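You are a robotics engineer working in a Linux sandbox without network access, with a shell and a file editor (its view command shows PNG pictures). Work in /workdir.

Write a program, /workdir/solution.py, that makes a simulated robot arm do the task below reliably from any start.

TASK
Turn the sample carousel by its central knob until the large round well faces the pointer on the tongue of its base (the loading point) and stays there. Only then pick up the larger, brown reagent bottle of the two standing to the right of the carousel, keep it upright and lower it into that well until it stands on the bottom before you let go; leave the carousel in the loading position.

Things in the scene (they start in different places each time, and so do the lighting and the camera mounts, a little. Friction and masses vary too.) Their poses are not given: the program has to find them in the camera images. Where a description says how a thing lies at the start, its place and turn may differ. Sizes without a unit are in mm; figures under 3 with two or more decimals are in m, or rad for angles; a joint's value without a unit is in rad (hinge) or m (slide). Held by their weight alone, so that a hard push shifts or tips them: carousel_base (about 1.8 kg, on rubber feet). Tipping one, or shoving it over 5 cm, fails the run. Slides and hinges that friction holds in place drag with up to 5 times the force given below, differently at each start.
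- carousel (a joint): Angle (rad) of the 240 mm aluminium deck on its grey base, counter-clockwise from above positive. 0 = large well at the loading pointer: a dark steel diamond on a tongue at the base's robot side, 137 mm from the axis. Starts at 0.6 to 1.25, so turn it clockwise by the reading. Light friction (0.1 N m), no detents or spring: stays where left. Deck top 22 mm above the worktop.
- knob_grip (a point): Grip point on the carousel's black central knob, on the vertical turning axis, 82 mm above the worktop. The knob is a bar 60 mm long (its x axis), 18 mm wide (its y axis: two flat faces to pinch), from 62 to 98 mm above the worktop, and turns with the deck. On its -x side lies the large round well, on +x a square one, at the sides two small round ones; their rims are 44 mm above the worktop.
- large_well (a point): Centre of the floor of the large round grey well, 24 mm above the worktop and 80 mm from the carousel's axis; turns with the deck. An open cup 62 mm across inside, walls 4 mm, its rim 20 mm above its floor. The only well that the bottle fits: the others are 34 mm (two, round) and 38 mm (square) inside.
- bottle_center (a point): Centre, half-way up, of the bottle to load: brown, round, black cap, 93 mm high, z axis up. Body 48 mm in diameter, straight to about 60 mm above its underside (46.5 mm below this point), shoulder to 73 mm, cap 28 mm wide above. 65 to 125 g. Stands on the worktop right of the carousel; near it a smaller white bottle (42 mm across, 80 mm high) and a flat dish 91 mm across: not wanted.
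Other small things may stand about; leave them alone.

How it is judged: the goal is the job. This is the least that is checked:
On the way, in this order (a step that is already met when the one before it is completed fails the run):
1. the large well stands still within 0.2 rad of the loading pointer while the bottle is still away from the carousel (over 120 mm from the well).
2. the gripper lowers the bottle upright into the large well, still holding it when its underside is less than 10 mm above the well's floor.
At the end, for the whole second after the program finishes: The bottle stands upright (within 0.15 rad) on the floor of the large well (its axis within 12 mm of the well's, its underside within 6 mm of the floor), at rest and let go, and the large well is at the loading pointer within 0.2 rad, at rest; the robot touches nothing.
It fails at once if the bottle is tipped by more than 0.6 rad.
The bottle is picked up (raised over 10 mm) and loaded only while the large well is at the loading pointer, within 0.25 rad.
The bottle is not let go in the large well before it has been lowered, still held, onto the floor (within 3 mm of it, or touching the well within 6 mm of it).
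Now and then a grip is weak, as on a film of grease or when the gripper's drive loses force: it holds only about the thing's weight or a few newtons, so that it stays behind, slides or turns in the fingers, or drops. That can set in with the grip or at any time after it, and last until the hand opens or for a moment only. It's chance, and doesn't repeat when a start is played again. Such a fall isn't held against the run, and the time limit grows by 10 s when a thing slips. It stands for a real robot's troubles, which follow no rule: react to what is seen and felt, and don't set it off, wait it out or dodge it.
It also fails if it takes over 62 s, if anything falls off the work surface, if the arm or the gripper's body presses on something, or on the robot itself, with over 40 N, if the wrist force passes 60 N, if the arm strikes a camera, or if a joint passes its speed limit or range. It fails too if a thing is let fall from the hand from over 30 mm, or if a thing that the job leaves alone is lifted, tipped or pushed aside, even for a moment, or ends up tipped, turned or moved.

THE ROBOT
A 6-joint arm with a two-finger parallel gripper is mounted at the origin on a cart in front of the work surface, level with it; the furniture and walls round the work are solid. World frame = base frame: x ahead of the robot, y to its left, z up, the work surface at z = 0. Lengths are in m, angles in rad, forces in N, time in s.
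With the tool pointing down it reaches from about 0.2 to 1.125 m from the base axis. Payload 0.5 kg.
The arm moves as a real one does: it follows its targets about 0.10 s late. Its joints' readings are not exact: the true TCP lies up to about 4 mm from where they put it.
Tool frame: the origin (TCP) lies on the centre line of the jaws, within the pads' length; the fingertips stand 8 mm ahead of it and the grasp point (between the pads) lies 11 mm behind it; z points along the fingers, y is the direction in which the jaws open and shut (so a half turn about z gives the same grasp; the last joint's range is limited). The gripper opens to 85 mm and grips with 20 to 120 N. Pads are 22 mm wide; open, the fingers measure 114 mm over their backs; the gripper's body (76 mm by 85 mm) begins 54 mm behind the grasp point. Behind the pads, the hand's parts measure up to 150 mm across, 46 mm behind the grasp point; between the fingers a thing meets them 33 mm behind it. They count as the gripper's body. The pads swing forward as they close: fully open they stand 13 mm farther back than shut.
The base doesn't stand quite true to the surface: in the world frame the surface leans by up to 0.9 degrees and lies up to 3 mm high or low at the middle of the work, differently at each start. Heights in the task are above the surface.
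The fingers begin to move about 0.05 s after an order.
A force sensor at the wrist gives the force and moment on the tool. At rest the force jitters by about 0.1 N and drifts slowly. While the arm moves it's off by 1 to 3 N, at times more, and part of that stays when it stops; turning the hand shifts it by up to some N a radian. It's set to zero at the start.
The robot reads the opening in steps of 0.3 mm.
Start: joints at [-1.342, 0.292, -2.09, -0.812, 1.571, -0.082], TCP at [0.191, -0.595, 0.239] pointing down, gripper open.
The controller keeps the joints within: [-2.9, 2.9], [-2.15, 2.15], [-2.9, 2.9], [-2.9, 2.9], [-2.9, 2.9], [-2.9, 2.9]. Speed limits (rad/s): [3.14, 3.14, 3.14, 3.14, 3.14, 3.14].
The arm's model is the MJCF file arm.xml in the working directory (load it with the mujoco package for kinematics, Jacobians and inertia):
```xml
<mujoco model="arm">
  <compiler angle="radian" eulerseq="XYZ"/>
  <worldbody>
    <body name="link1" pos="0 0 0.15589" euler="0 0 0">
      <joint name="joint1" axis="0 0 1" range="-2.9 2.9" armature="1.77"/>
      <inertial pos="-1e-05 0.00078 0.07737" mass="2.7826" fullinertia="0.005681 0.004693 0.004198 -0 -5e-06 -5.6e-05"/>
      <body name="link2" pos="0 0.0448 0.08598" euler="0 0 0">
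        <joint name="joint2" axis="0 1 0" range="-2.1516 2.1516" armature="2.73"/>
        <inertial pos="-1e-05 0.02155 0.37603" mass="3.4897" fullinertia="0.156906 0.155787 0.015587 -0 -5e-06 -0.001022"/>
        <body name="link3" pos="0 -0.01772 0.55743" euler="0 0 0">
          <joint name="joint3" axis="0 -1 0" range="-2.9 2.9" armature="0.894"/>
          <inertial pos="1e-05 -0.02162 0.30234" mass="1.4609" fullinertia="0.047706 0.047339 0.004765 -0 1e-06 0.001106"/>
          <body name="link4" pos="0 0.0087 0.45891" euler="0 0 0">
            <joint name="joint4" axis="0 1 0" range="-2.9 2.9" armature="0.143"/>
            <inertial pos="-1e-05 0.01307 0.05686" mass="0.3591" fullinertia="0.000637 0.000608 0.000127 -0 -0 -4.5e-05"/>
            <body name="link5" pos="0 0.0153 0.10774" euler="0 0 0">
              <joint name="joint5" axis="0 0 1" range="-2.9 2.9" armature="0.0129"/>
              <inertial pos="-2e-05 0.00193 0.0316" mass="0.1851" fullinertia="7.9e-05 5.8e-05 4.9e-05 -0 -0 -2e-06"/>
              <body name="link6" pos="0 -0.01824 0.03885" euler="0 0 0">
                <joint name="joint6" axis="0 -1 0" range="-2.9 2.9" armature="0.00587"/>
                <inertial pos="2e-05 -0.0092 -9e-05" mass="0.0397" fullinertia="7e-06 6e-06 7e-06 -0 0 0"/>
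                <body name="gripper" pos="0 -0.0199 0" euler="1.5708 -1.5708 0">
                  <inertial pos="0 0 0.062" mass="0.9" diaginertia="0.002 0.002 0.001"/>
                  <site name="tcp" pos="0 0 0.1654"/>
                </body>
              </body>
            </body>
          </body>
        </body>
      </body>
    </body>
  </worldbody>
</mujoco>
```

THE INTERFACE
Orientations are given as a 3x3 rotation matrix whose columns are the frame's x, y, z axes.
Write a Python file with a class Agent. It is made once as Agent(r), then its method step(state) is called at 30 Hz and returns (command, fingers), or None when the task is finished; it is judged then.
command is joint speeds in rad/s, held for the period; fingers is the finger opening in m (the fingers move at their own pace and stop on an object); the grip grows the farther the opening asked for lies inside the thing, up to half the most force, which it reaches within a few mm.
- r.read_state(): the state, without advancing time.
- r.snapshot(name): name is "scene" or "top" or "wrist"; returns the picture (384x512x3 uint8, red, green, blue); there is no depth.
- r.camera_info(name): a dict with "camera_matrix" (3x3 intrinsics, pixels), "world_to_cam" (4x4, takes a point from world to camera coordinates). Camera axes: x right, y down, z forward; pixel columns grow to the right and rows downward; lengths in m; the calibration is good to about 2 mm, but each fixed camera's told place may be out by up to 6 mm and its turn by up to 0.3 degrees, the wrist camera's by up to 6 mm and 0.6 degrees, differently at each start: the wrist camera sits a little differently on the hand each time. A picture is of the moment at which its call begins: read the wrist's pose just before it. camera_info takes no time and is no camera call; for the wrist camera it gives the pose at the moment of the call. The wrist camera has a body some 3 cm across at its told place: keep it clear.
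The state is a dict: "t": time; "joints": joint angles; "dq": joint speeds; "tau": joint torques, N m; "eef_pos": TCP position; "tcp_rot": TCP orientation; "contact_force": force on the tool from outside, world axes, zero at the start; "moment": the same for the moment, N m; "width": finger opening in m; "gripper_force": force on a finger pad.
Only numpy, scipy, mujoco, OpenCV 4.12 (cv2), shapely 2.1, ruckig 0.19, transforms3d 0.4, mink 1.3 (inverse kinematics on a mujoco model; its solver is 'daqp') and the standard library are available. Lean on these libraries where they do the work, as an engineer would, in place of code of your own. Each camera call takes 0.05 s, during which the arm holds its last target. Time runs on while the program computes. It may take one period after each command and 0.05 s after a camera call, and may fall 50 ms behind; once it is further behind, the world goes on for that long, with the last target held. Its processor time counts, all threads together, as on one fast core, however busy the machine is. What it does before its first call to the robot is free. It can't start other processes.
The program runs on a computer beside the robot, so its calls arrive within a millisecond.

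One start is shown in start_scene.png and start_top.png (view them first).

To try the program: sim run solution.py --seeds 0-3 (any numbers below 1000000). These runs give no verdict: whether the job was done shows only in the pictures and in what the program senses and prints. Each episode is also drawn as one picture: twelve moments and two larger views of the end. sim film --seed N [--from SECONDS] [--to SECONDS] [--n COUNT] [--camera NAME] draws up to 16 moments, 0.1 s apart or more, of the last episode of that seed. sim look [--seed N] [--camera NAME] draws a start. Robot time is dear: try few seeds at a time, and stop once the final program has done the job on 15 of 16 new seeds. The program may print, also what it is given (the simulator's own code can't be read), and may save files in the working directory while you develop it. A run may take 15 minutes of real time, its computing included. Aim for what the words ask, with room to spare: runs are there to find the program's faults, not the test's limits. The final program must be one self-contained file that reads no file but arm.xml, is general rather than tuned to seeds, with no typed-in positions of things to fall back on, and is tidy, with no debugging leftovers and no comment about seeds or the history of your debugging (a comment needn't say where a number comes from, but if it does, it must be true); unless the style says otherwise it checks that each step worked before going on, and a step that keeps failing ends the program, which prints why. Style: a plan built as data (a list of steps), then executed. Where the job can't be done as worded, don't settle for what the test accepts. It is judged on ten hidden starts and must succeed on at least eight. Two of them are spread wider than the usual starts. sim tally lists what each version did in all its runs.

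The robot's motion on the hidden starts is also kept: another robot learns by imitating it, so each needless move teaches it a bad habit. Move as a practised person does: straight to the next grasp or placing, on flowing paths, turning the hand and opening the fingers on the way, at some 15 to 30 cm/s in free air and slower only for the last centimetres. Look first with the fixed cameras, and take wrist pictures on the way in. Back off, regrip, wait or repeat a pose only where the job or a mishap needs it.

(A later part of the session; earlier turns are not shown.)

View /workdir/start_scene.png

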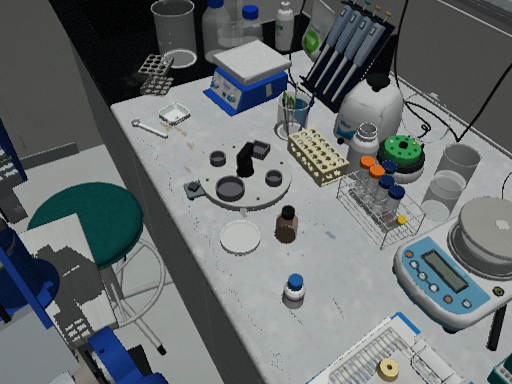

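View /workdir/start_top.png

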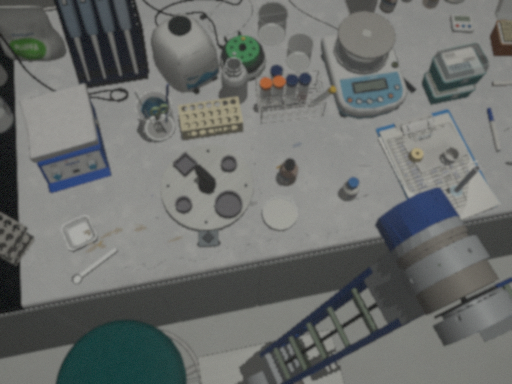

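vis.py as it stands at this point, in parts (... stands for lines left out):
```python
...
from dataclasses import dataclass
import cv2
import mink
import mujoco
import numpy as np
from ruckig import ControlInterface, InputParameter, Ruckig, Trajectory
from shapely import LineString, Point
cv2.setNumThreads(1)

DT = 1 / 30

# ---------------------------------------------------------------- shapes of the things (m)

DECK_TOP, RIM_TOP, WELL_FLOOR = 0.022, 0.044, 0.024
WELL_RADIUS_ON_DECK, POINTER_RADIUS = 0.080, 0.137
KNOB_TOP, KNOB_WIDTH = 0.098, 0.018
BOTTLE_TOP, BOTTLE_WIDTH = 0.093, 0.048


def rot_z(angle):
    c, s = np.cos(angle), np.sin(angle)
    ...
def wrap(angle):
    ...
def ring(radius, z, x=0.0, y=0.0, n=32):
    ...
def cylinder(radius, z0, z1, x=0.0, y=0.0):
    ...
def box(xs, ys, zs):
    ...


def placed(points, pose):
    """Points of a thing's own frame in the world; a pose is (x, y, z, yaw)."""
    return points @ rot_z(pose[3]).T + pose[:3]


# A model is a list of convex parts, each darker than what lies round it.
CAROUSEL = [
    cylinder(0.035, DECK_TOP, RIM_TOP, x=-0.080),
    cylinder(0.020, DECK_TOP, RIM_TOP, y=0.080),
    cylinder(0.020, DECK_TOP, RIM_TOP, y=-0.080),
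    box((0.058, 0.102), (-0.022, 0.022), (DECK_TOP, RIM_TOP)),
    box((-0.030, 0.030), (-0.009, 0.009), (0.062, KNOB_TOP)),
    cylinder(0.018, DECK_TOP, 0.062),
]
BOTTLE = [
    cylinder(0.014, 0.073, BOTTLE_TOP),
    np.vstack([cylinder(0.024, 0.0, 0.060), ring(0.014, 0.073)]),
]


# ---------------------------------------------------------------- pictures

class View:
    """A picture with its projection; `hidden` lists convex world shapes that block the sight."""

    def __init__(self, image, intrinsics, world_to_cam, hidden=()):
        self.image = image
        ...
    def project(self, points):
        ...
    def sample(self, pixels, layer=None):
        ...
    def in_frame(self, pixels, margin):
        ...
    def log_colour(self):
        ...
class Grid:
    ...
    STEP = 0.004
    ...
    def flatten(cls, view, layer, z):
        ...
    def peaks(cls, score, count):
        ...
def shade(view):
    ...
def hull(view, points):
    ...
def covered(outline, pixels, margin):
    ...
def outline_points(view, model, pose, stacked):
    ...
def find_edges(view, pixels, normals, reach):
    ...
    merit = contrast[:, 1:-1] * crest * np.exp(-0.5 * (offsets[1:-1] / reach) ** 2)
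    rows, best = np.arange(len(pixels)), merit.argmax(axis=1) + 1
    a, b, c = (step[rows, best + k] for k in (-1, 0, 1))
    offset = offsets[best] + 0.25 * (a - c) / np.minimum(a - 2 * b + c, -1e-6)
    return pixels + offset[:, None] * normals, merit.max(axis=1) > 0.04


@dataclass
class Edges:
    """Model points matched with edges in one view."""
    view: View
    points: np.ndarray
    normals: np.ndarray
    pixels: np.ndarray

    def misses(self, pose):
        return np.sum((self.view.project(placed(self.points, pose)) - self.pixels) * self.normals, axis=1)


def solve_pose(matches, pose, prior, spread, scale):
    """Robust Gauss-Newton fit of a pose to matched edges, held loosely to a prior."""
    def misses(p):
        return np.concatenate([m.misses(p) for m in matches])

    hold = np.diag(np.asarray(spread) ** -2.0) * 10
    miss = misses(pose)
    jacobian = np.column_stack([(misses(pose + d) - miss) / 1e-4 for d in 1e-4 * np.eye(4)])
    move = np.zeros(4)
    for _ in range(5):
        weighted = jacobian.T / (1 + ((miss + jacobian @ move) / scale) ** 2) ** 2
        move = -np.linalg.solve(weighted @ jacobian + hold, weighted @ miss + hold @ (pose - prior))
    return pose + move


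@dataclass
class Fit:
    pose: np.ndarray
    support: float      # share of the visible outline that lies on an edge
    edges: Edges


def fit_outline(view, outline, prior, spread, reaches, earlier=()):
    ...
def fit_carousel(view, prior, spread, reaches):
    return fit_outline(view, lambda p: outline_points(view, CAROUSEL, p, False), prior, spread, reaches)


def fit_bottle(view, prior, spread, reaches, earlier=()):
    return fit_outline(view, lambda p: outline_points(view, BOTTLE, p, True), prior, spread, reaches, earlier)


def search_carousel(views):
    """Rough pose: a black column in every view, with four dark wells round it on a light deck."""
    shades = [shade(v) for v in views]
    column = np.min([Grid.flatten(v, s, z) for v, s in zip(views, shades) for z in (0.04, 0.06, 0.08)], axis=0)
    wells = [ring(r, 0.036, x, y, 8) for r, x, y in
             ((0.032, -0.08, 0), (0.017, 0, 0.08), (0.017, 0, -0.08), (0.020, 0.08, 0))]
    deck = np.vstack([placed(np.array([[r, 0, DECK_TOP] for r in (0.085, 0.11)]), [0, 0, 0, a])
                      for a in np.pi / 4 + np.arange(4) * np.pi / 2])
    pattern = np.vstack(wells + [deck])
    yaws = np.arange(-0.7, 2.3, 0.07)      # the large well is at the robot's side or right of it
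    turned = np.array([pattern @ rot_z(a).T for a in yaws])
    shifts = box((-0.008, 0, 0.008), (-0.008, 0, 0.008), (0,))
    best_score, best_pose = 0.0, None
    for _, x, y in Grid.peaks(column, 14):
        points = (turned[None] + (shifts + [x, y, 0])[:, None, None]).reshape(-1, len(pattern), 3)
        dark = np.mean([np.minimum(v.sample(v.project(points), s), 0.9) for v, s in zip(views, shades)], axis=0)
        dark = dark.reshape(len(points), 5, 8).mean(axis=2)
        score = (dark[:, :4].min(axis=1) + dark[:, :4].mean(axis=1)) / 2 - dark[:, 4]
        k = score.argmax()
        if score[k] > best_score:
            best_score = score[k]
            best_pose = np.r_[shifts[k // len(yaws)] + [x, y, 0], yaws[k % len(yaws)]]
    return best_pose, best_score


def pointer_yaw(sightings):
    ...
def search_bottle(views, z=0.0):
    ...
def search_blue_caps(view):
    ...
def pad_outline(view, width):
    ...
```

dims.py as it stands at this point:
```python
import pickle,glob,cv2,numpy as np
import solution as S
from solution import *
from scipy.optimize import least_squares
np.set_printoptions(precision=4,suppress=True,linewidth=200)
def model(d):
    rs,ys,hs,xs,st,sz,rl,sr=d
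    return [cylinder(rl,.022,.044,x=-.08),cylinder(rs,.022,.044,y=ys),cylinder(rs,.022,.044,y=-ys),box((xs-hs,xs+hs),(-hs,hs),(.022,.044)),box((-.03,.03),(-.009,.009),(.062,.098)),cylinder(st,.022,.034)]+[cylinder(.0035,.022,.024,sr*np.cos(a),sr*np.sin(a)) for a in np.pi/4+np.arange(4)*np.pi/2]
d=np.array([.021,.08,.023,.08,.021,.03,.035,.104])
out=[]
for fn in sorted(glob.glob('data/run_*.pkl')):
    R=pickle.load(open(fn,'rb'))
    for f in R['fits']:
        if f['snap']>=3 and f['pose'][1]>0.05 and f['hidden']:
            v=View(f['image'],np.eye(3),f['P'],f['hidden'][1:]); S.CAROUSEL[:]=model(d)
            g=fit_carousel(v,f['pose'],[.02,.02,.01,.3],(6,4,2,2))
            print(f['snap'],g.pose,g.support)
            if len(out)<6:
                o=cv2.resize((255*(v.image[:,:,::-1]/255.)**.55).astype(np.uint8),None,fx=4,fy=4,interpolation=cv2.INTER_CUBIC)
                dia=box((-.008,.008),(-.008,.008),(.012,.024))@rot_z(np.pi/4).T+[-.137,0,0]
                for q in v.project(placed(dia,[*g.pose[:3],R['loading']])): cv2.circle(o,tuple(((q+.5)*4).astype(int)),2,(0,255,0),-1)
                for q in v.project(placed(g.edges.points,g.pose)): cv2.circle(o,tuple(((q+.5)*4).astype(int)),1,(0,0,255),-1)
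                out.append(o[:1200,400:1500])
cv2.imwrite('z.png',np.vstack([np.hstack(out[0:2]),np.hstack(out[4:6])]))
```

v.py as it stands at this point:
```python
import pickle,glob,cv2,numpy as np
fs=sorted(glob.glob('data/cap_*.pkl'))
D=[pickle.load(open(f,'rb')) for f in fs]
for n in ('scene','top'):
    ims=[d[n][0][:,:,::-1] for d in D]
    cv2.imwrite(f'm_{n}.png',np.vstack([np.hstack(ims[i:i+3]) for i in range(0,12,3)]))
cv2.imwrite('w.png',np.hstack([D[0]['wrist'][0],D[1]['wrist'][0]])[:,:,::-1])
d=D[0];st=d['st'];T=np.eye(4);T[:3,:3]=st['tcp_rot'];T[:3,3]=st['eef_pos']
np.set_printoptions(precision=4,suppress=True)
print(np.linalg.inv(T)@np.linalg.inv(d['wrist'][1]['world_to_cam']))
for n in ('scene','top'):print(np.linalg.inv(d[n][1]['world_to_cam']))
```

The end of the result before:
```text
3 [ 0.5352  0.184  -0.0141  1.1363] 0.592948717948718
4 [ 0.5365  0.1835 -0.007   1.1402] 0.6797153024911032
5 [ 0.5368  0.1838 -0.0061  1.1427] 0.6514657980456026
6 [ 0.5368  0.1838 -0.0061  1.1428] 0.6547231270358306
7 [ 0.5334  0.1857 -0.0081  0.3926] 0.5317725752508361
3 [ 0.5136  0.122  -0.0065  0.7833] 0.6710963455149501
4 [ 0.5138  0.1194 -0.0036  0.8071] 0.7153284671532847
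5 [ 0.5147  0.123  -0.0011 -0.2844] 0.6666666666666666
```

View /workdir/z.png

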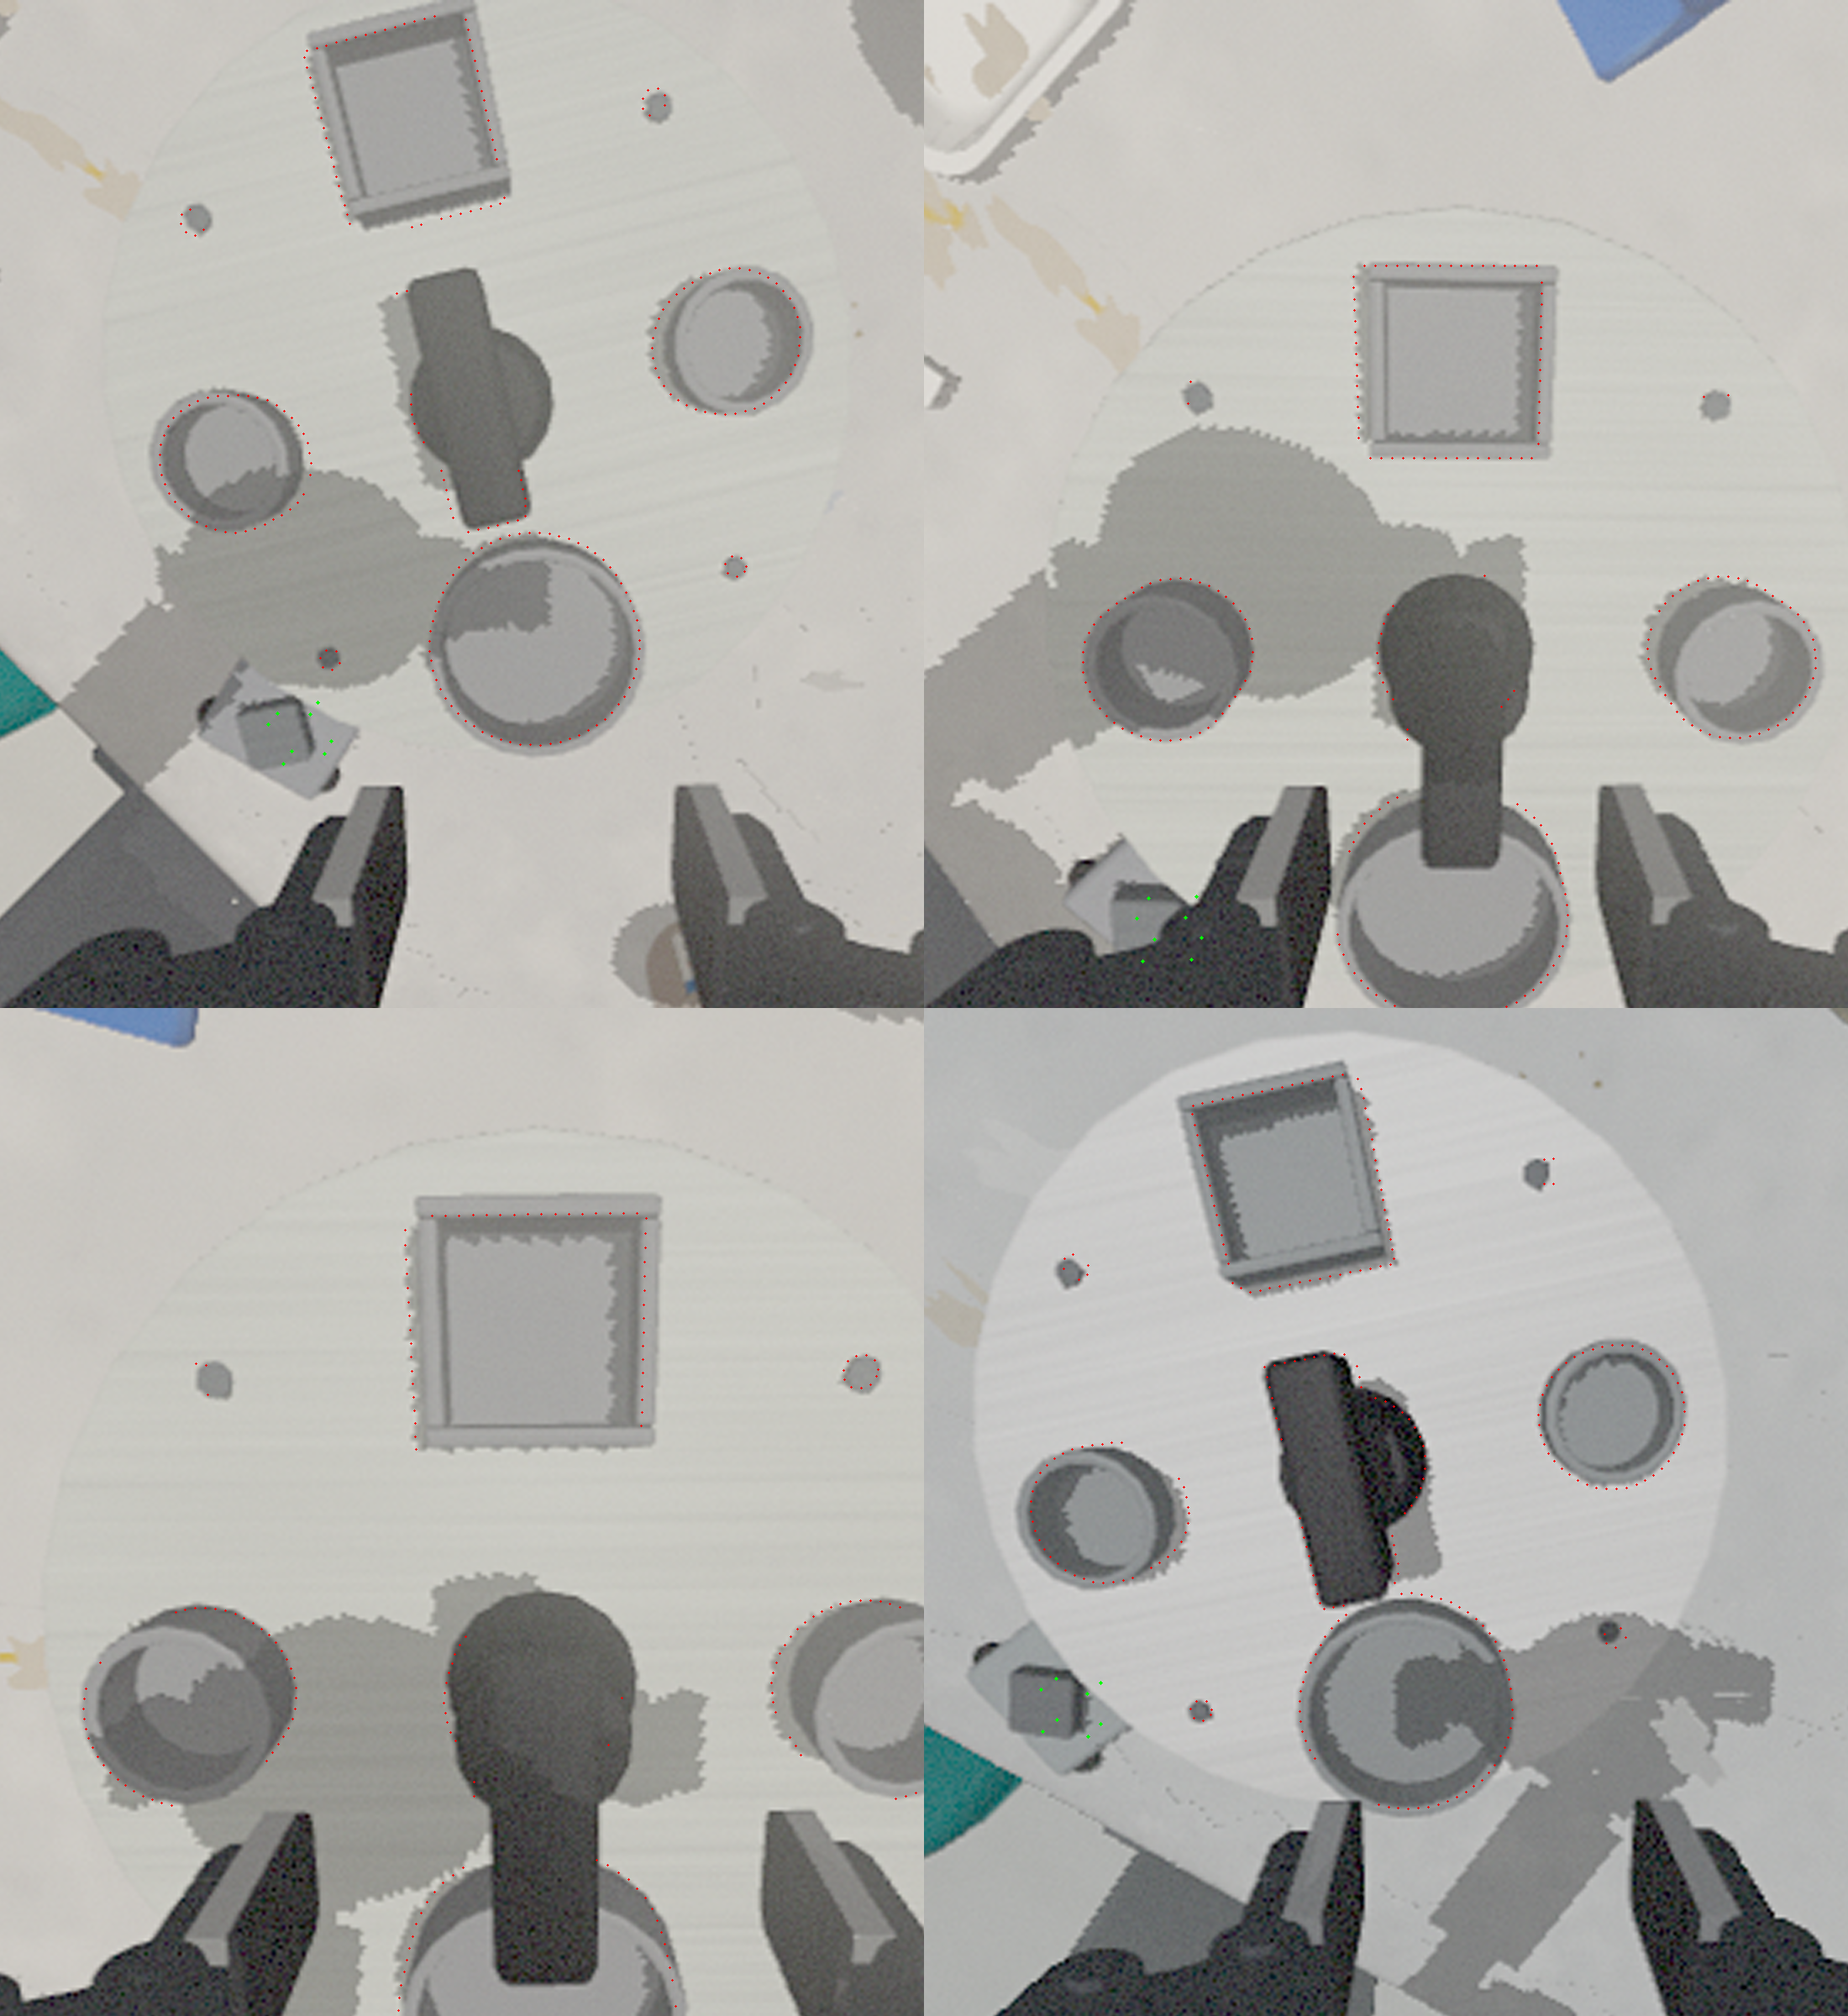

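```bash
cd /workdir; python - <<'E'
s=open('vis.py').read()
a=s.index("# A model is a list");b=s.index("# ---------------------------------------------------------------- pictures")
s=s[:a]+'''def square(half, z, x):
    return np.array([[x + i * half, j * half, z] for i, j in ((1, 1), (-1, 1), (-1, -1), (1, -1))])


# The rims of the four wells, as (inner, outer) polygons in the deck's frame.
RIMS = [(ring(r, RIM_TOP, x, y), ring(r + 0.004, RIM_TOP, x, y))
        for r, x, y in ((0.031, -WELL_OFFSET, 0), (0.017, 0, WELL_OFFSET), (0.017, 0, -WELL_OFFSET))]
RIMS.append((square(0.019, RIM_TOP, WELL_OFFSET), square(0.023, RIM_TOP, WELL_OFFSET)))
CUPS = [np.vstack([outer, outer - [0, 0, RIM_TOP - DECK_TOP]]) for _, outer in RIMS]
KNOB = box((-0.030, 0.030), (-KNOB_WIDTH / 2, KNOB_WIDTH / 2), (0.062, KNOB_TOP))
STEM = np.vstack([ring(0.022, DECK_TOP), ring(0.019, 0.062)])
CAP = cylinder(0.014, 0.073, BOTTLE_TOP)
BODY = np.vstack([cylinder(BOTTLE_WIDTH / 2, 0.0, 0.060), ring(0.014, 0.073)])


'''+s[b:]
s=s.replace("WELL_RADIUS_ON_DECK, POINTER_RADIUS = 0.080, 0.137","WELL_OFFSET = 0.080")
a=s.index("def hull(");b=s.index("@dataclass\nclass Edges")
s=s[:a]+'''class Silhouette:
    """The outline of a convex shape, given in its own frame, as a view shows it at a pose."""

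    def __init__(self, view, shape, pose=np.zeros(4)):
        pixels = view.project(placed(shape, pose))
        order = cv2.convexHull(pixels.astype(np.float32), returnPoints=False)[:, 0]
        self.corners, self.pixels = shape[order], pixels[order]
        sides = np.roll(self.pixels, -1, axis=0) - self.pixels
        self.lengths = np.linalg.norm(sides, axis=1) + 1e-9
        self.normals = sides[:, ::-1] * [1, -1] / self.lengths[:, None]

    def covers(self, pixels, margin):
        return (pixels @ self.normals.T - np.sum(self.pixels * self.normals, axis=1)).max(axis=1) < margin

    def points(self):
        """Evenly spread points of the outline (own frame), with their outward normals in the picture."""
        ends = np.cumsum(self.lengths)
        along = np.arange(1.5, ends[-1], max(3.0, ends[-1] / 50))
        side = np.searchsorted(ends, along)
        share = ((ends[side] - along) / self.lengths[side])[:, None]
        return share * self.corners[side] + (1 - share) * np.roll(self.corners, -1, axis=0)[side], self.normals[side]


def visible(view, pose, pieces):
    """Join (points, normals, silhouettes in front) pieces, leaving out what can't be seen."""
    blockers = [Silhouette(view, shape) for shape in view.hidden]
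    kept = []
    for points, normals, in_front in pieces:
        pixels = view.project(placed(points, pose))
        keep = view.in_frame(pixels, 4)
        for other in in_front + blockers:
            keep &= ~other.covers(pixels, 2.5)
        kept.append((points[keep], normals[keep]))
    return tuple(np.vstack(column) for column in zip(*kept))


def carousel_edges(view, pose):
    """Where the carousel shows steps from dark to light: points, and normals towards the light side."""
    cups = [Silhouette(view, cup, pose) for cup in CUPS]
    knob, stem = Silhouette(view, KNOB, pose), Silhouette(view, STEM, pose)
    pieces = [(*knob.points(), [stem])]
    for cup, (inner, outer) in zip(cups, RIMS):
        pieces.append((*cup.points(), [knob, stem]))
        for rim, outward in ((inner, 1), (outer, -1)):      # a wall, where it shows, is darker than the rim
            points, normals = Silhouette(view, rim, pose).points()
            foot = view.project(placed(points - [0, 0, 0.02], pose)) - view.project(placed(points, pose))
            shows = np.sum(foot * normals, axis=1) * outward < -2
            pieces.append((points[shows], outward * normals[shows], [knob, stem]))
    return visible(view, pose, pieces)


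def bottle_edges(view, pose):
    cap = Silhouette(view, CAP, pose)
    return visible(view, pose, [(*cap.points(), []), (*Silhouette(view, BODY, pose).points(), [cap])])


def cap_edges(view, pose):
    return visible(view, pose, [(*Silhouette(view, CAP, pose).points(), [])])


def edge_profiles(view, pixels, normals, reach):
    """The relative step from dark to light along each normal, every half pixel within the reach."""
    offsets = np.arange(-2 * reach - 2, 2 * reach + 3) / 2
    line = pixels[:, None] + offsets[None, :, None] * normals[:, None]
    sideways = normals[:, None, ::-1] * [1, -1]
    grey = sum(view.sample(line + s * sideways) for s in (-1, 0, 1)) / 3
    step = grey[:, 4:] - grey[:, :-4]
    level = cv2.blur(grey, (7, 1))[:, 2:-2]
    return step / (2 * level + 16)


def slopes(misses, pose):
    return np.column_stack([(misses(pose + d) - misses(pose - d)) / 2e-4 for d in 1e-4 * np.eye(4)])


TRIAL_MOVES = np.stack(np.meshgrid(*[np.linspace(-1, 1, 7)] * 4), axis=-1).reshape(-1, 4).astype(np.float32)


def best_move(view, points, normals, pose, spread, reach):
    """Of a lattice of poses within `reach` pixels, the one that puts the most points on edges."""
    every = max(1, len(points) // 130)
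    points, normals = points[::every], normals[::every]
    limit = int(2 * reach) + 1
    merit = np.tanh(np.maximum(edge_profiles(view, view.project(placed(points, pose)), normals, limit), 0) / 0.12)
    merit = cv2.dilate(merit, np.ones((1, 2 * int(reach / 3) + 1)))
    merit = cv2.GaussianBlur(merit, (0, 1), reach / 3)
    jacobian = slopes(lambda p: np.sum(view.project(placed(points, p)) * normals, axis=1), pose)
    values, axes = np.linalg.eigh(jacobian.T @ jacobian / (len(points) * reach ** 2) + np.diag(spread ** -2.0))
    axes = axes / np.sqrt(values)
    index = np.rint(TRIAL_MOVES @ (2 * jacobian @ axes).T.astype(np.float32)).astype(np.int32)
    index = np.clip(index, -2 * limit, 2 * limit) + 2 * limit + np.arange(len(points)) * merit.shape[1]
    score = merit.ravel()[index].mean(axis=1) - 0.003 * np.sum(TRIAL_MOVES ** 2, axis=1)
    return pose + axes @ TRIAL_MOVES[score.argmax()]


def nearest_edges(view, pixels, normals):
    """The edge within two pixels of each point: (edge pixels, found)."""
    profile = edge_profiles(view, pixels, normals, 2)
    rows, best = np.arange(len(pixels)), profile[:, 1:-1].argmax(axis=1) + 1
    a, b, c = (profile[rows, best + k] for k in (-1, 0, 1))
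    offset = best / 2 - 2 + 0.25 * (a - c) / np.minimum(a - 2 * b + c, -1e-6)
    return pixels + offset[:, None] * normals, (b > 0.03) & (b >= a) & (b >= c)


'''+s[b:]
a=s.index("def solve_pose(");b=s.index("def search_carousel")
s=s[:a]+'''def solve_pose(matches, pose, prior, spread):
    """Robust Gauss-Newton fit of a pose to matched edges, held loosely to a prior."""
    def misses(p):
        return np.concatenate([m.misses(p) for m in matches])

    hold = np.diag(10 / spread ** 2)
    miss, jacobian, move = misses(pose), slopes(misses, pose), np.zeros(4)
    for _ in range(5):
        weighted = jacobian.T / (1 + (miss + jacobian @ move) ** 2)
        move = -np.linalg.solve(weighted @ jacobian + hold, weighted @ miss + hold @ (pose - prior))
    return pose + move


@dataclass
class Fit:
    pose: np.ndarray
    support: float      # share of the model's visible edge points that the picture bears out
    edges: Edges


def fit_model(view, model_edges, prior, spread, reach, earlier=()):
    """Move a model onto the picture's edges, coarse to fine, from up to `reach` pixels away.

    `earlier` holds the edges of the same thing in other views, which the pose must suit too."""
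    pose, spread = np.array(prior), np.array(spread)
    for level in [r for r in (reach, reach / 2.2, reach / 4.8) if r > 1.5] + [None, None]:
        points, normals = model_edges(view, pose)
        if len(points) < 10:
            return Fit(np.array(prior), 0.0, None)
        if level:
            pose = best_move(view, points, normals, pose, spread, level)
        else:
            pixels, found = nearest_edges(view, view.project(placed(points, pose)), normals)
            edges = Edges(view, points[found], normals[found], pixels[found])
            pose = solve_pose([edges, *earlier], pose, prior, spread)
    return Fit(pose, np.sum(np.abs(edges.misses(pose)) < 1.2) / len(points), edges)


'''+s[b:]
open('vis.py','w').write(s)
E
cat > dims.py <<'E'
import pickle,glob,cv2,numpy as np,time,sys
from vis import *
sys.modules['solution']=None
np.set_printoptions(precision=4,suppress=True,linewidth=200)
out=[];rng=np.random.default_rng(0)
for fn in sorted(glob.glob('data/run_*.pkl')):
    R=pickle.load(open(fn,'rb'))
    for f in R['fits']:
        if f['snap']>=3 and f['pose'][1]>0.05 and f['hidden']:
            v=View(f['image'],np.eye(3),f['P'],f['hidden'][1:])
            t=time.process_time()
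            G=[fit_model(v,carousel_edges,f['pose']+rng.uniform(-1,1,4)*[.01,.01,.006,.04],[.02,.02,.01,.1],14) for _ in range(10)]
            g=max(G,key=lambda g:g.support)
            print(f['snap'],g.pose,round(g.support,2),np.max(np.abs([h.pose-g.pose for h in G]),axis=0),(time.process_time()-t)/10)
            if len(out)<6:
                o=cv2.resize((255*(v.image[:,:,::-1]/255.)**.8).astype(np.uint8),None,fx=4,fy=4,interpolation=cv2.INTER_CUBIC)
                dia=box((-.0095,.0095),(-.0095,.0095),(.022,))@rot_z(np.pi/4).T+[-.146,0,0]
                for q in v.project(placed(dia,[*g.pose[:3],R['loading']])): cv2.circle(o,tuple(((q+.5)*4).astype(int)),2,(0,255,0),-1)
                for q in v.project(placed(carousel_edges(v,g.pose)[0],g.pose)): cv2.circle(o,tuple(((q+.5)*4).astype(int)),1,(0,0,255),-1)
                out.append(o[:1200,400:1500])
cv2.imwrite('z.png',np.vstack([np.hstack(out[0:2]),np.hstack(out[4:6])]))
E
python dims.py
```

View /workdir/z.png

```text
3 [ 0.5368  0.1836 -0.0036  1.1229] 0.93 [0.     0.     0.0001 0.0001] 0.221586148
4 [ 0.538   0.1829 -0.0025  1.1263] 0.87 [0.     0.     0.0001 0.0005] 0.17096682889999998
5 [ 0.5384  0.183  -0.0022  1.1247] 0.81 [0.     0.     0.     0.0003] 0.1660710719000001
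6 [ 0.5383  0.183  -0.0022  1.1251] 0.82 [0.0001 0.     0.0001 0.0005] 0.1645729587
7 [ 0.5367  0.1848 -0.0027  0.3898] 0.82 [0.     0.     0.     0.0002] 0.1597044103
3 [0.5135 0.1232 0.0013 0.7957] 0.89 [0.     0.     0.0001 0.0001] 0.1650723611
4 [0.5144 0.1218 0.0015 0.7965] 0.82 [0.     0.     0.0001 0.0005] 0.1602761306999998
5 [ 0.5146  0.1238  0.0026 -0.2769] 0.78 [0.     0.     0.0001 0.0003] 0.16759453650000006
```

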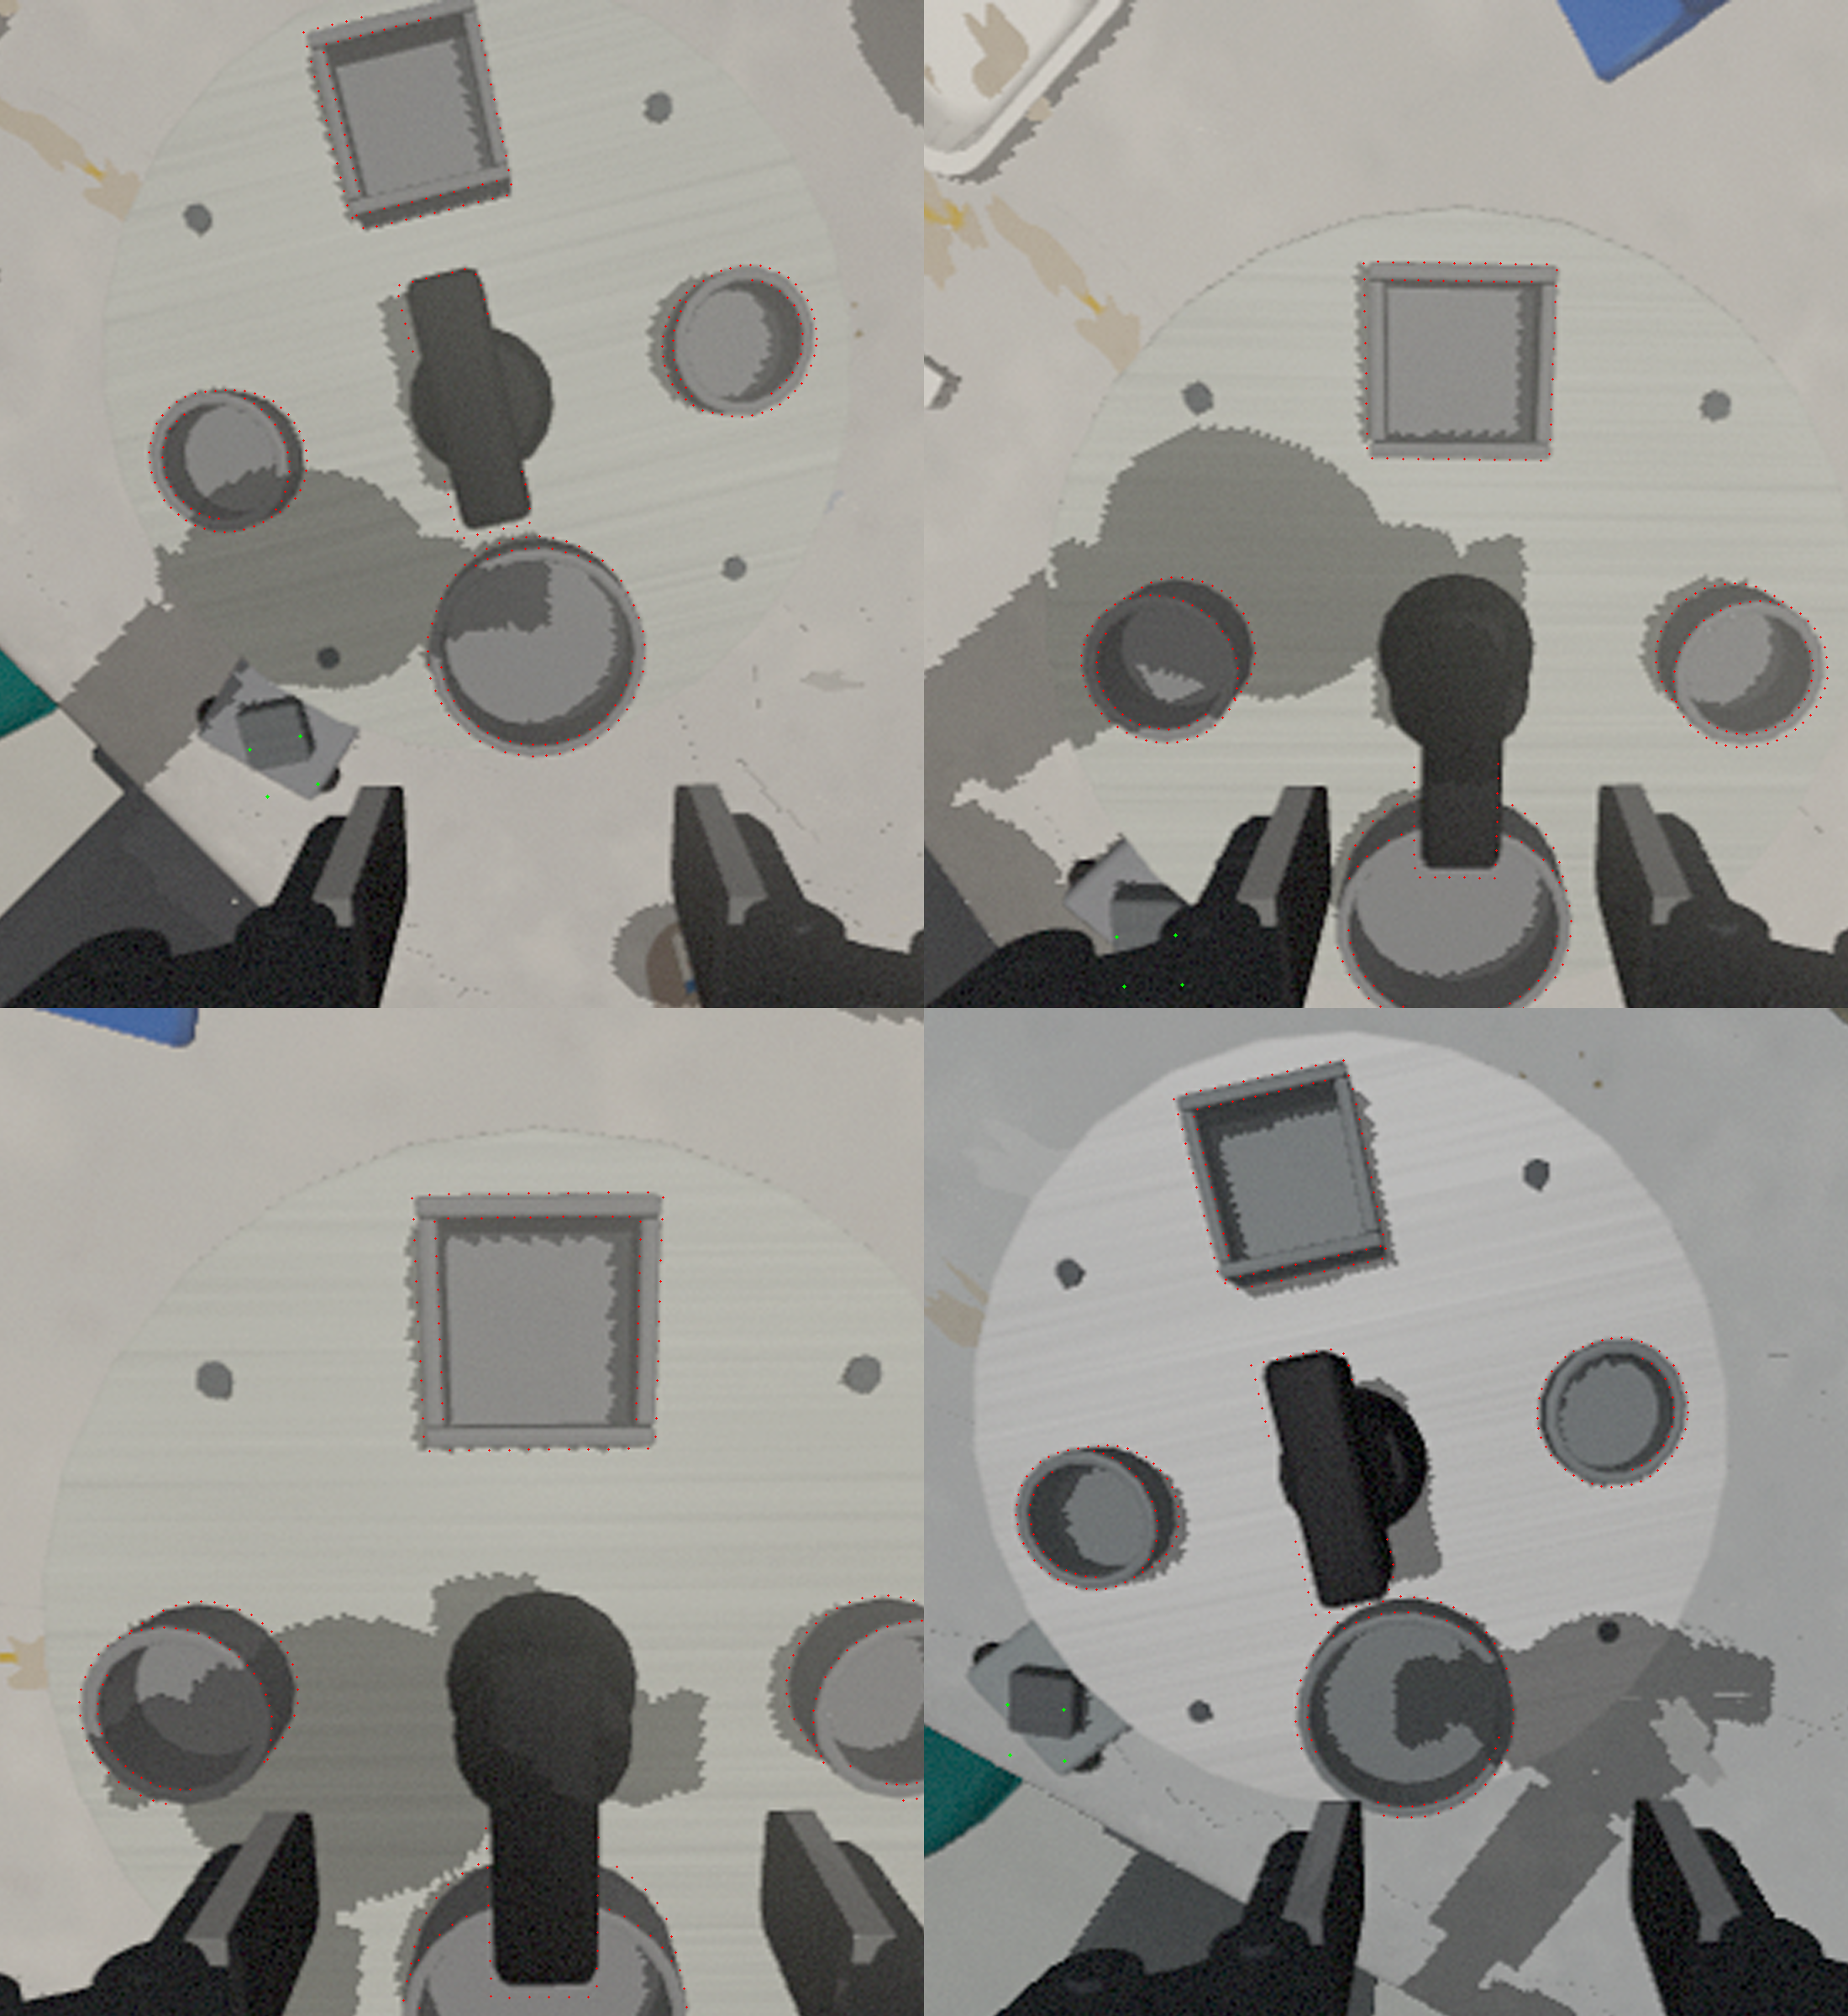

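```bash
cd /workdir; python - <<'E'
s=open('vis.py').read()
s=s.replace("np.rint(TRIAL_MOVES @ (2 * jacobian @ axes).T.astype(np.float32)).astype(np.int32)","np.rint(cv2.gemm(TRIAL_MOVES, (2 * jacobian @ axes).T.astype(np.float32), 1, None, 0)).astype(np.int32)")
s=s.replace("CAP = cyl","POINTER = box((-0.0095, 0.0095), (-0.0095, 0.0095), (0.012, 0.024)) @ rot_z(np.pi / 4).T - [0.137, 0, 0]\nCAP = cyl")
s=s.replace("def bottle_edges","""def pointer_edges(view, pose):
    deck = Silhouette(view, ring(0.118, DECK_TOP), pose)
    return visible(view, pose, [(*Silhouette(view, POINTER, pose).points(), [deck])])


def bottle_edges""")
s=s.replace("POINTER_RADIUS","0.137")
open('vis.py','w').write(s)
E
cat > dims2.py <<'E'
import pickle,glob,cv2,numpy as np,time,sys
import vis
from vis import *
np.set_printoptions(precision=3,suppress=True,linewidth=200)
D=[pickle.load(open(f,'rb')) for f in sorted(glob.glob('data/cap_*.pkl'))]
C=[]
for d in D:
    t=time.process_time()
    V=[View(d[n][0],d[n][1]['camera_matrix'],d[n][1]['world_to_cam']) for n in ('scene','top')]
    p,s=search_carousel(V);t1=time.process_time()
    F=[fit_model(v,carousel_edges,p,[.02,.02,.002,.1],6) for v in V];t2=time.process_time()
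    y=pointer_yaw([(v,f.pose) for v,f in zip(V,F)])[0]
    print([(f.pose,round(f.support,2)) for f in F],round(t1-t,3),round(t2-t1,3))
    C.append([(v,np.r_[f.pose[:3],y]) for v,f in zip(V,F)])
W=[]
for fn in sorted(glob.glob('data/run_*.pkl')):
    R=pickle.load(open(fn,'rb'))
    f=[f for f in R['fits'] if f['snap']==3][0]
    v=View(f['image'],np.eye(3),f['P'],f['hidden'][1:])
    g=fit_model(v,carousel_edges,f['pose'],[.02,.02,.01,.1],14);W.append((v,np.r_[g.pose[:3],R['loading']]))
for h in (.008,.009,.010):
  for z0,z1 in ((.01,.02),(.012,.024),(.012,.028),(.012,.032)):
    vis.POINTER=box((-h,h),(-h,h),(z0,z1))@rot_z(np.pi/4).T-[.137,0,0]
    f=lambda v,p,r:fit_model(v,pointer_edges,p,[.0005,.0005,.0005,.2],r)
    A=np.array([[(g.pose[3]-p[3],g.support) for v,p in c for g in [f(v,p,7)]] for c in C])
    print(h,z0,z1,A.mean(0).ravel(),np.std(A[:,0,0]-A[:,1,0]).round(3),np.array([(g.pose[3]-p[3],g.support) for v,p in W for g in [f(v,p,14)]]).ravel(),A[[1,0],:,0].ravel())
E
python dims2.py
```

```text
[(array([0.523, 0.131, 0.   , 0.784]), np.float64(0.95)), (array([ 0.527,  0.121, -0.   ,  0.784]), np.float64(0.74))] 0.039 0.057
[(array([ 0.544,  0.186, -0.   ,  1.114]), np.float64(0.94)), (array([ 0.537,  0.194, -0.   ,  1.117]), np.float64(0.77))] 0.031 0.056
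[(array([ 0.53 ,  0.158, -0.   ,  0.729]), np.float64(0.85)), (array([ 0.533,  0.158, -0.   ,  0.722]), np.float64(0.74))] 0.031 0.055
[(array([ 0.566,  0.179, -0.   ,  0.707]), np.float64(0.89)), (array([ 0.575,  0.172, -0.   ,  0.705]), np.float64(0.75))] 0.031 0.056
[(array([ 0.534,  0.062, -0.   ,  0.49 ]), np.float64(0.83)), (array([ 0.533,  0.062, -0.   ,  0.483]), np.float64(0.75))] 0.033 0.061
[(array([ 0.548,  0.049, -0.   ,  0.701]), np.float64(0.97)), (array([ 0.545,  0.044, -0.   ,  0.7  ]), np.float64(0.66))] 0.032 0.057
[(array([ 0.523,  0.079, -0.   ,  1.155]), np.float64(0.91)), (array([ 0.522,  0.07 , -0.   ,  1.156]), np.float64(0.87))] 0.031 0.054
[(array([ 0.529,  0.141, -0.   ,  1.367]), np.float64(0.94)), (array([ 0.524,  0.139, -0.   ,  1.366]), np.float64(0.73))] 0.031 0.057
[(array([0.57 , 0.16 , 0.   , 0.605]), np.float64(0.96)), (array([ 0.575,  0.159, -0.   ,  0.605]), np.float64(0.77))] 0.031 0.055
[(array([ 0.513,  0.144, -0.   ,  1.256]), np.float64(0.88)), (array([ 0.521,  0.139, -0.   ,  1.259]), np.float64(0.73))] 0.031 0.052
[(array([0.551, 0.031, 0.   , 0.684]), np.float64(0.95)), (array([ 0.546,  0.025, -0.   ,  0.684]), np.float64(0.79))] 0.031 0.056
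[(array([ 0.513,  0.02 , -0.   ,  0.372]), np.float64(0.87)), (array([ 0.511,  0.024, -0.   ,  0.373]), np.float64(0.71))] 0.031 0.055
0.008 0.01 0.02 [-0.012  0.15  -0.004  0.05 ] 0.029 [-0.06   0.368 -0.064  0.316] [0. 0. 0. 0.]
0.008 0.012 0.024 [-0.022  0.4   -0.033  0.308] 0.046 [-0.084  0.55  -0.018  0.571] [ 0.    -0.058  0.    -0.045]
0.008 0.012 0.028 [-0.031  0.711 -0.052  0.55 ] 0.016 [-0.076  0.476 -0.045  0.522] [ 0.    -0.05  -0.029 -0.042]
0.008 0.012 0.032 [-0.021  0.695 -0.012  0.15 ] 0.022 [-0.053  0.7   -0.052  0.417] [ 0.     0.    -0.014  0.   ]
0.009 0.01 0.02 [-0.062  0.852 -0.065  0.818] 0.03 [-0.068  0.45  -0.055  0.333] [-0.074 -0.05  -0.064 -0.054]
0.009 0.012 0.024 [-0.036  0.711 -0.044  0.598] 0.043 [-0.073  0.579 -0.037  0.591] [ 0.    -0.051  0.    -0.048]
0.009 0.012 0.028 [-0.032  0.782 -0.058  0.808] 0.017 [-0.058  0.9   -0.039  0.739] [ 0.    -0.055 -0.026 -0.042]
0.009 0.012 0.032 [-0.022  0.662 -0.035  0.486] 0.037 [-0.057  0.85  -0.026  0.44 ] [ 0.    -0.06  -0.012 -0.033]
0.01 0.01 0.02 [-0.057  0.795 -0.063  0.97 ] 0.029 [-0.068  0.526 -0.034  0.619] [-0.075 -0.054  0.    -0.059]
0.01 0.012 0.024 [-0.045  0.884 -0.061  0.947] 0.018 [-0.062  1.    -0.041  1.   ] [-0.057 -0.053 -0.045 -0.057]
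0.01 0.012 0.028 [-0.04   0.93  -0.06   0.947] 0.013 [-0.061  0.955 -0.04   0.68 ] [-0.06  -0.056 -0.03  -0.056]
0.01 0.012 0.032 [-0.034  0.768 -0.059  0.872] 0.015 [-0.063  0.571 -0.04   0.556] [-0.057 -0.056 -0.006 -0.057]
```

```bash
cd /workdir; sed -i 's/POINTER = box((-0.0095, 0.0095), (-0.0095, 0.0095)/POINTER = box((-0.010, 0.010), (-0.010, 0.010)/' vis.py; cat > pads.py <<'E'
import pickle,glob,cv2,numpy as np,time,sys
from vis import *
np.set_printoptions(precision=2,suppress=True,linewidth=200)
D=[pickle.load(open(f,'rb')) for f in sorted(glob.glob('data/cap_*.pkl'))]
def pads(view,width,th,hw):
    points,normals,lab=[],[],[]
    for side in (-1,1):
        y=side*width/2;y2=y+side*th
        centre=view.project(np.array([0,y,-.02]))
        for k,(a,b,n) in enumerate((([-hw,y,-.025],[-hw,y,-.005],12),([-hw,y,-.005],[hw,y,-.005],12),([hw,y2,-.005],[hw,y2,-.04],12),([hw,y+side*.001,-.005],[hw,y+side*.007,-.005],6))):
            a,b=np.array(a),np.array(b);t=np.linspace(.1,.9,n)[:,None]
            s,e=view.project(np.array([a,b]));nn=(e-s)[::-1]*[1,-1]/np.linalg.norm(e-s)
            points.append(a+t*(b-a));normals.append(np.tile(nn*np.sign(nn@(s-centre)),(n,1)));lab+=[k+4*(side>0)]*n
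    return np.vstack(points),np.vstack(normals),np.array(lab)
for th in (0,.001,.0015,.002):
  for hw in (.0105,.011,.0115):
    P=[];M=[];S=[]
    for d in D:
        st=d['st'];T=np.eye(4);T[:3,:3]=st['tcp_rot'];T[:3,3]=st['eef_pos']
        ci=d['wrist'][1];w=View(d['wrist'][0],ci['camera_matrix'],ci['world_to_cam']@T)
        p,n,l=pads(w,st['width'],th,hw)
        f=fit_model(w,lambda v,_:(p,n),np.zeros(4),[.01,.01,.01,.01],16)
        px=w.project(placed(p,f.pose));e,ok=nearest_edges(w,px,n);m=np.sum((e-px)*n,1)
        M.append([m[(l==k)&ok].mean() if ((l==k)&ok).any() else np.nan for k in range(8)]);P.append(f.pose*1000);S.append(f.support)
    print(th,hw,np.mean(P,0),np.std(P,0),round(np.mean(S),2),round(np.min(S),2),np.nanmean(M,0))
    if th==.0015 and hw==.011: print(np.array(P))
E
python pads.py 2>&1 | grep -v Warn
```

```text
  print(th,hw,np.mean(P,0),np.std(P,0),round(np.mean(S),2),round(np.min(S),2),np.nanmean(M,0))
0 0.0105 [ 0.75 -0.28 -1.97  0.68] [2.66 2.15 2.56 1.46] 0.67 0.52 [ 0.25  0.1   0.09 -0.6   0.3   0.07  0.43 -1.2 ]
0 0.011 [ 1.48 -0.29 -1.84  0.06] [2.36 2.12 2.55 1.08] 0.81 0.77 [ 0.58  0.03  0.49   nan  0.52 -0.06  0.32   nan]
0 0.0115 [ 1.35 -0.29 -1.83 -0.26] [2.39 2.11 2.53 1.36] 0.8 0.79 [ 0.11  0.03  0.07   nan -0.03 -0.06 -0.09   nan]
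0.001 0.0105 [ 0.61 -0.28 -2.02 -0.48] [2.44 2.14 2.62 1.51] 0.86 0.77 [ 0.27  0.12  0.33 -1.24  0.24  0.11  0.42 -1.16]
0.001 0.011 [ 0.53 -0.24 -2.23  0.09] [2.4  2.14 3.05 1.83] 0.84 0.82 [-0.22  0.14 -0.09 -0.65 -0.24  0.06 -0.17 -0.34]
0.001 0.0115 [ 0.26 -0.24 -2.24  0.09] [2.39 2.15 3.09 1.26] 0.8 0.71 [-0.82  0.11 -0.34 -0.68 -0.95 -0.03 -0.44 -0.39]
0.0015 0.0105 [ 0.14 -0.24 -2.2  -0.08] [2.43 2.13 2.72 1.46] 0.9 0.86 [-0.13  0.15  0.04 -0.89 -0.12  0.31  0.18 -1.19]
0.0015 0.011 [-0.07 -0.25 -2.12 -0.62] [2.44 2.13 2.62 1.44] 0.87 0.85 [-0.7   0.09 -0.3  -1.11 -0.76  0.21 -0.21 -1.28]
[[-1.82  1.81 -4.   -0.74]
 [-0.99 -4.13 -2.89 -1.89]
 [ 1.71  0.13 -5.1  -0.05]
 [-3.56  0.6  -1.24  0.71]
 [ 4.92  1.19  0.45 -0.87]
 [ 2.19 -0.06  3.32 -1.74]
 [ 0.8   1.67 -6.19 -3.33]
 [-0.15 -2.25 -3.8   2.19]
 [ 0.93 -1.76 -3.   -0.45]
 [ 1.33  2.22 -3.36 -2.15]
 [-2.83 -3.87  0.58  0.25]
 [-3.4   1.48 -0.26  0.62]]
0.0015 0.0115 [-0.73 -0.26 -2.34  1.07] [2.4  2.13 2.46 1.91] 0.62 0.57 [-1.36  0.16 -0.17 -0.99 -1.5   0.25  0.1  -1.17]
0.002 0.0105 [-0.38 -0.22 -2.21  0.36] [2.47 2.15 2.57 1.98] 0.95 0.9 [-0.55  0.09 -0.24 -0.42 -0.59  0.36 -0.03 -0.76]
0.002 0.011 [-0.86 -0.24 -2.25  0.83] [2.48 2.15 2.57 1.64] 0.74 0.61 [-1.26  0.1  -0.31 -0.35 -1.46  0.29  0.01 -0.73]
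0.002 0.0115 [-1.47 -0.19 -2.3   0.87] [2.5  2.18 2.81 1.62] 0.64 0.54 [-1.48 -0.02 -0.09 -0.19 -1.54  0.13  0.07 -0.47]
```

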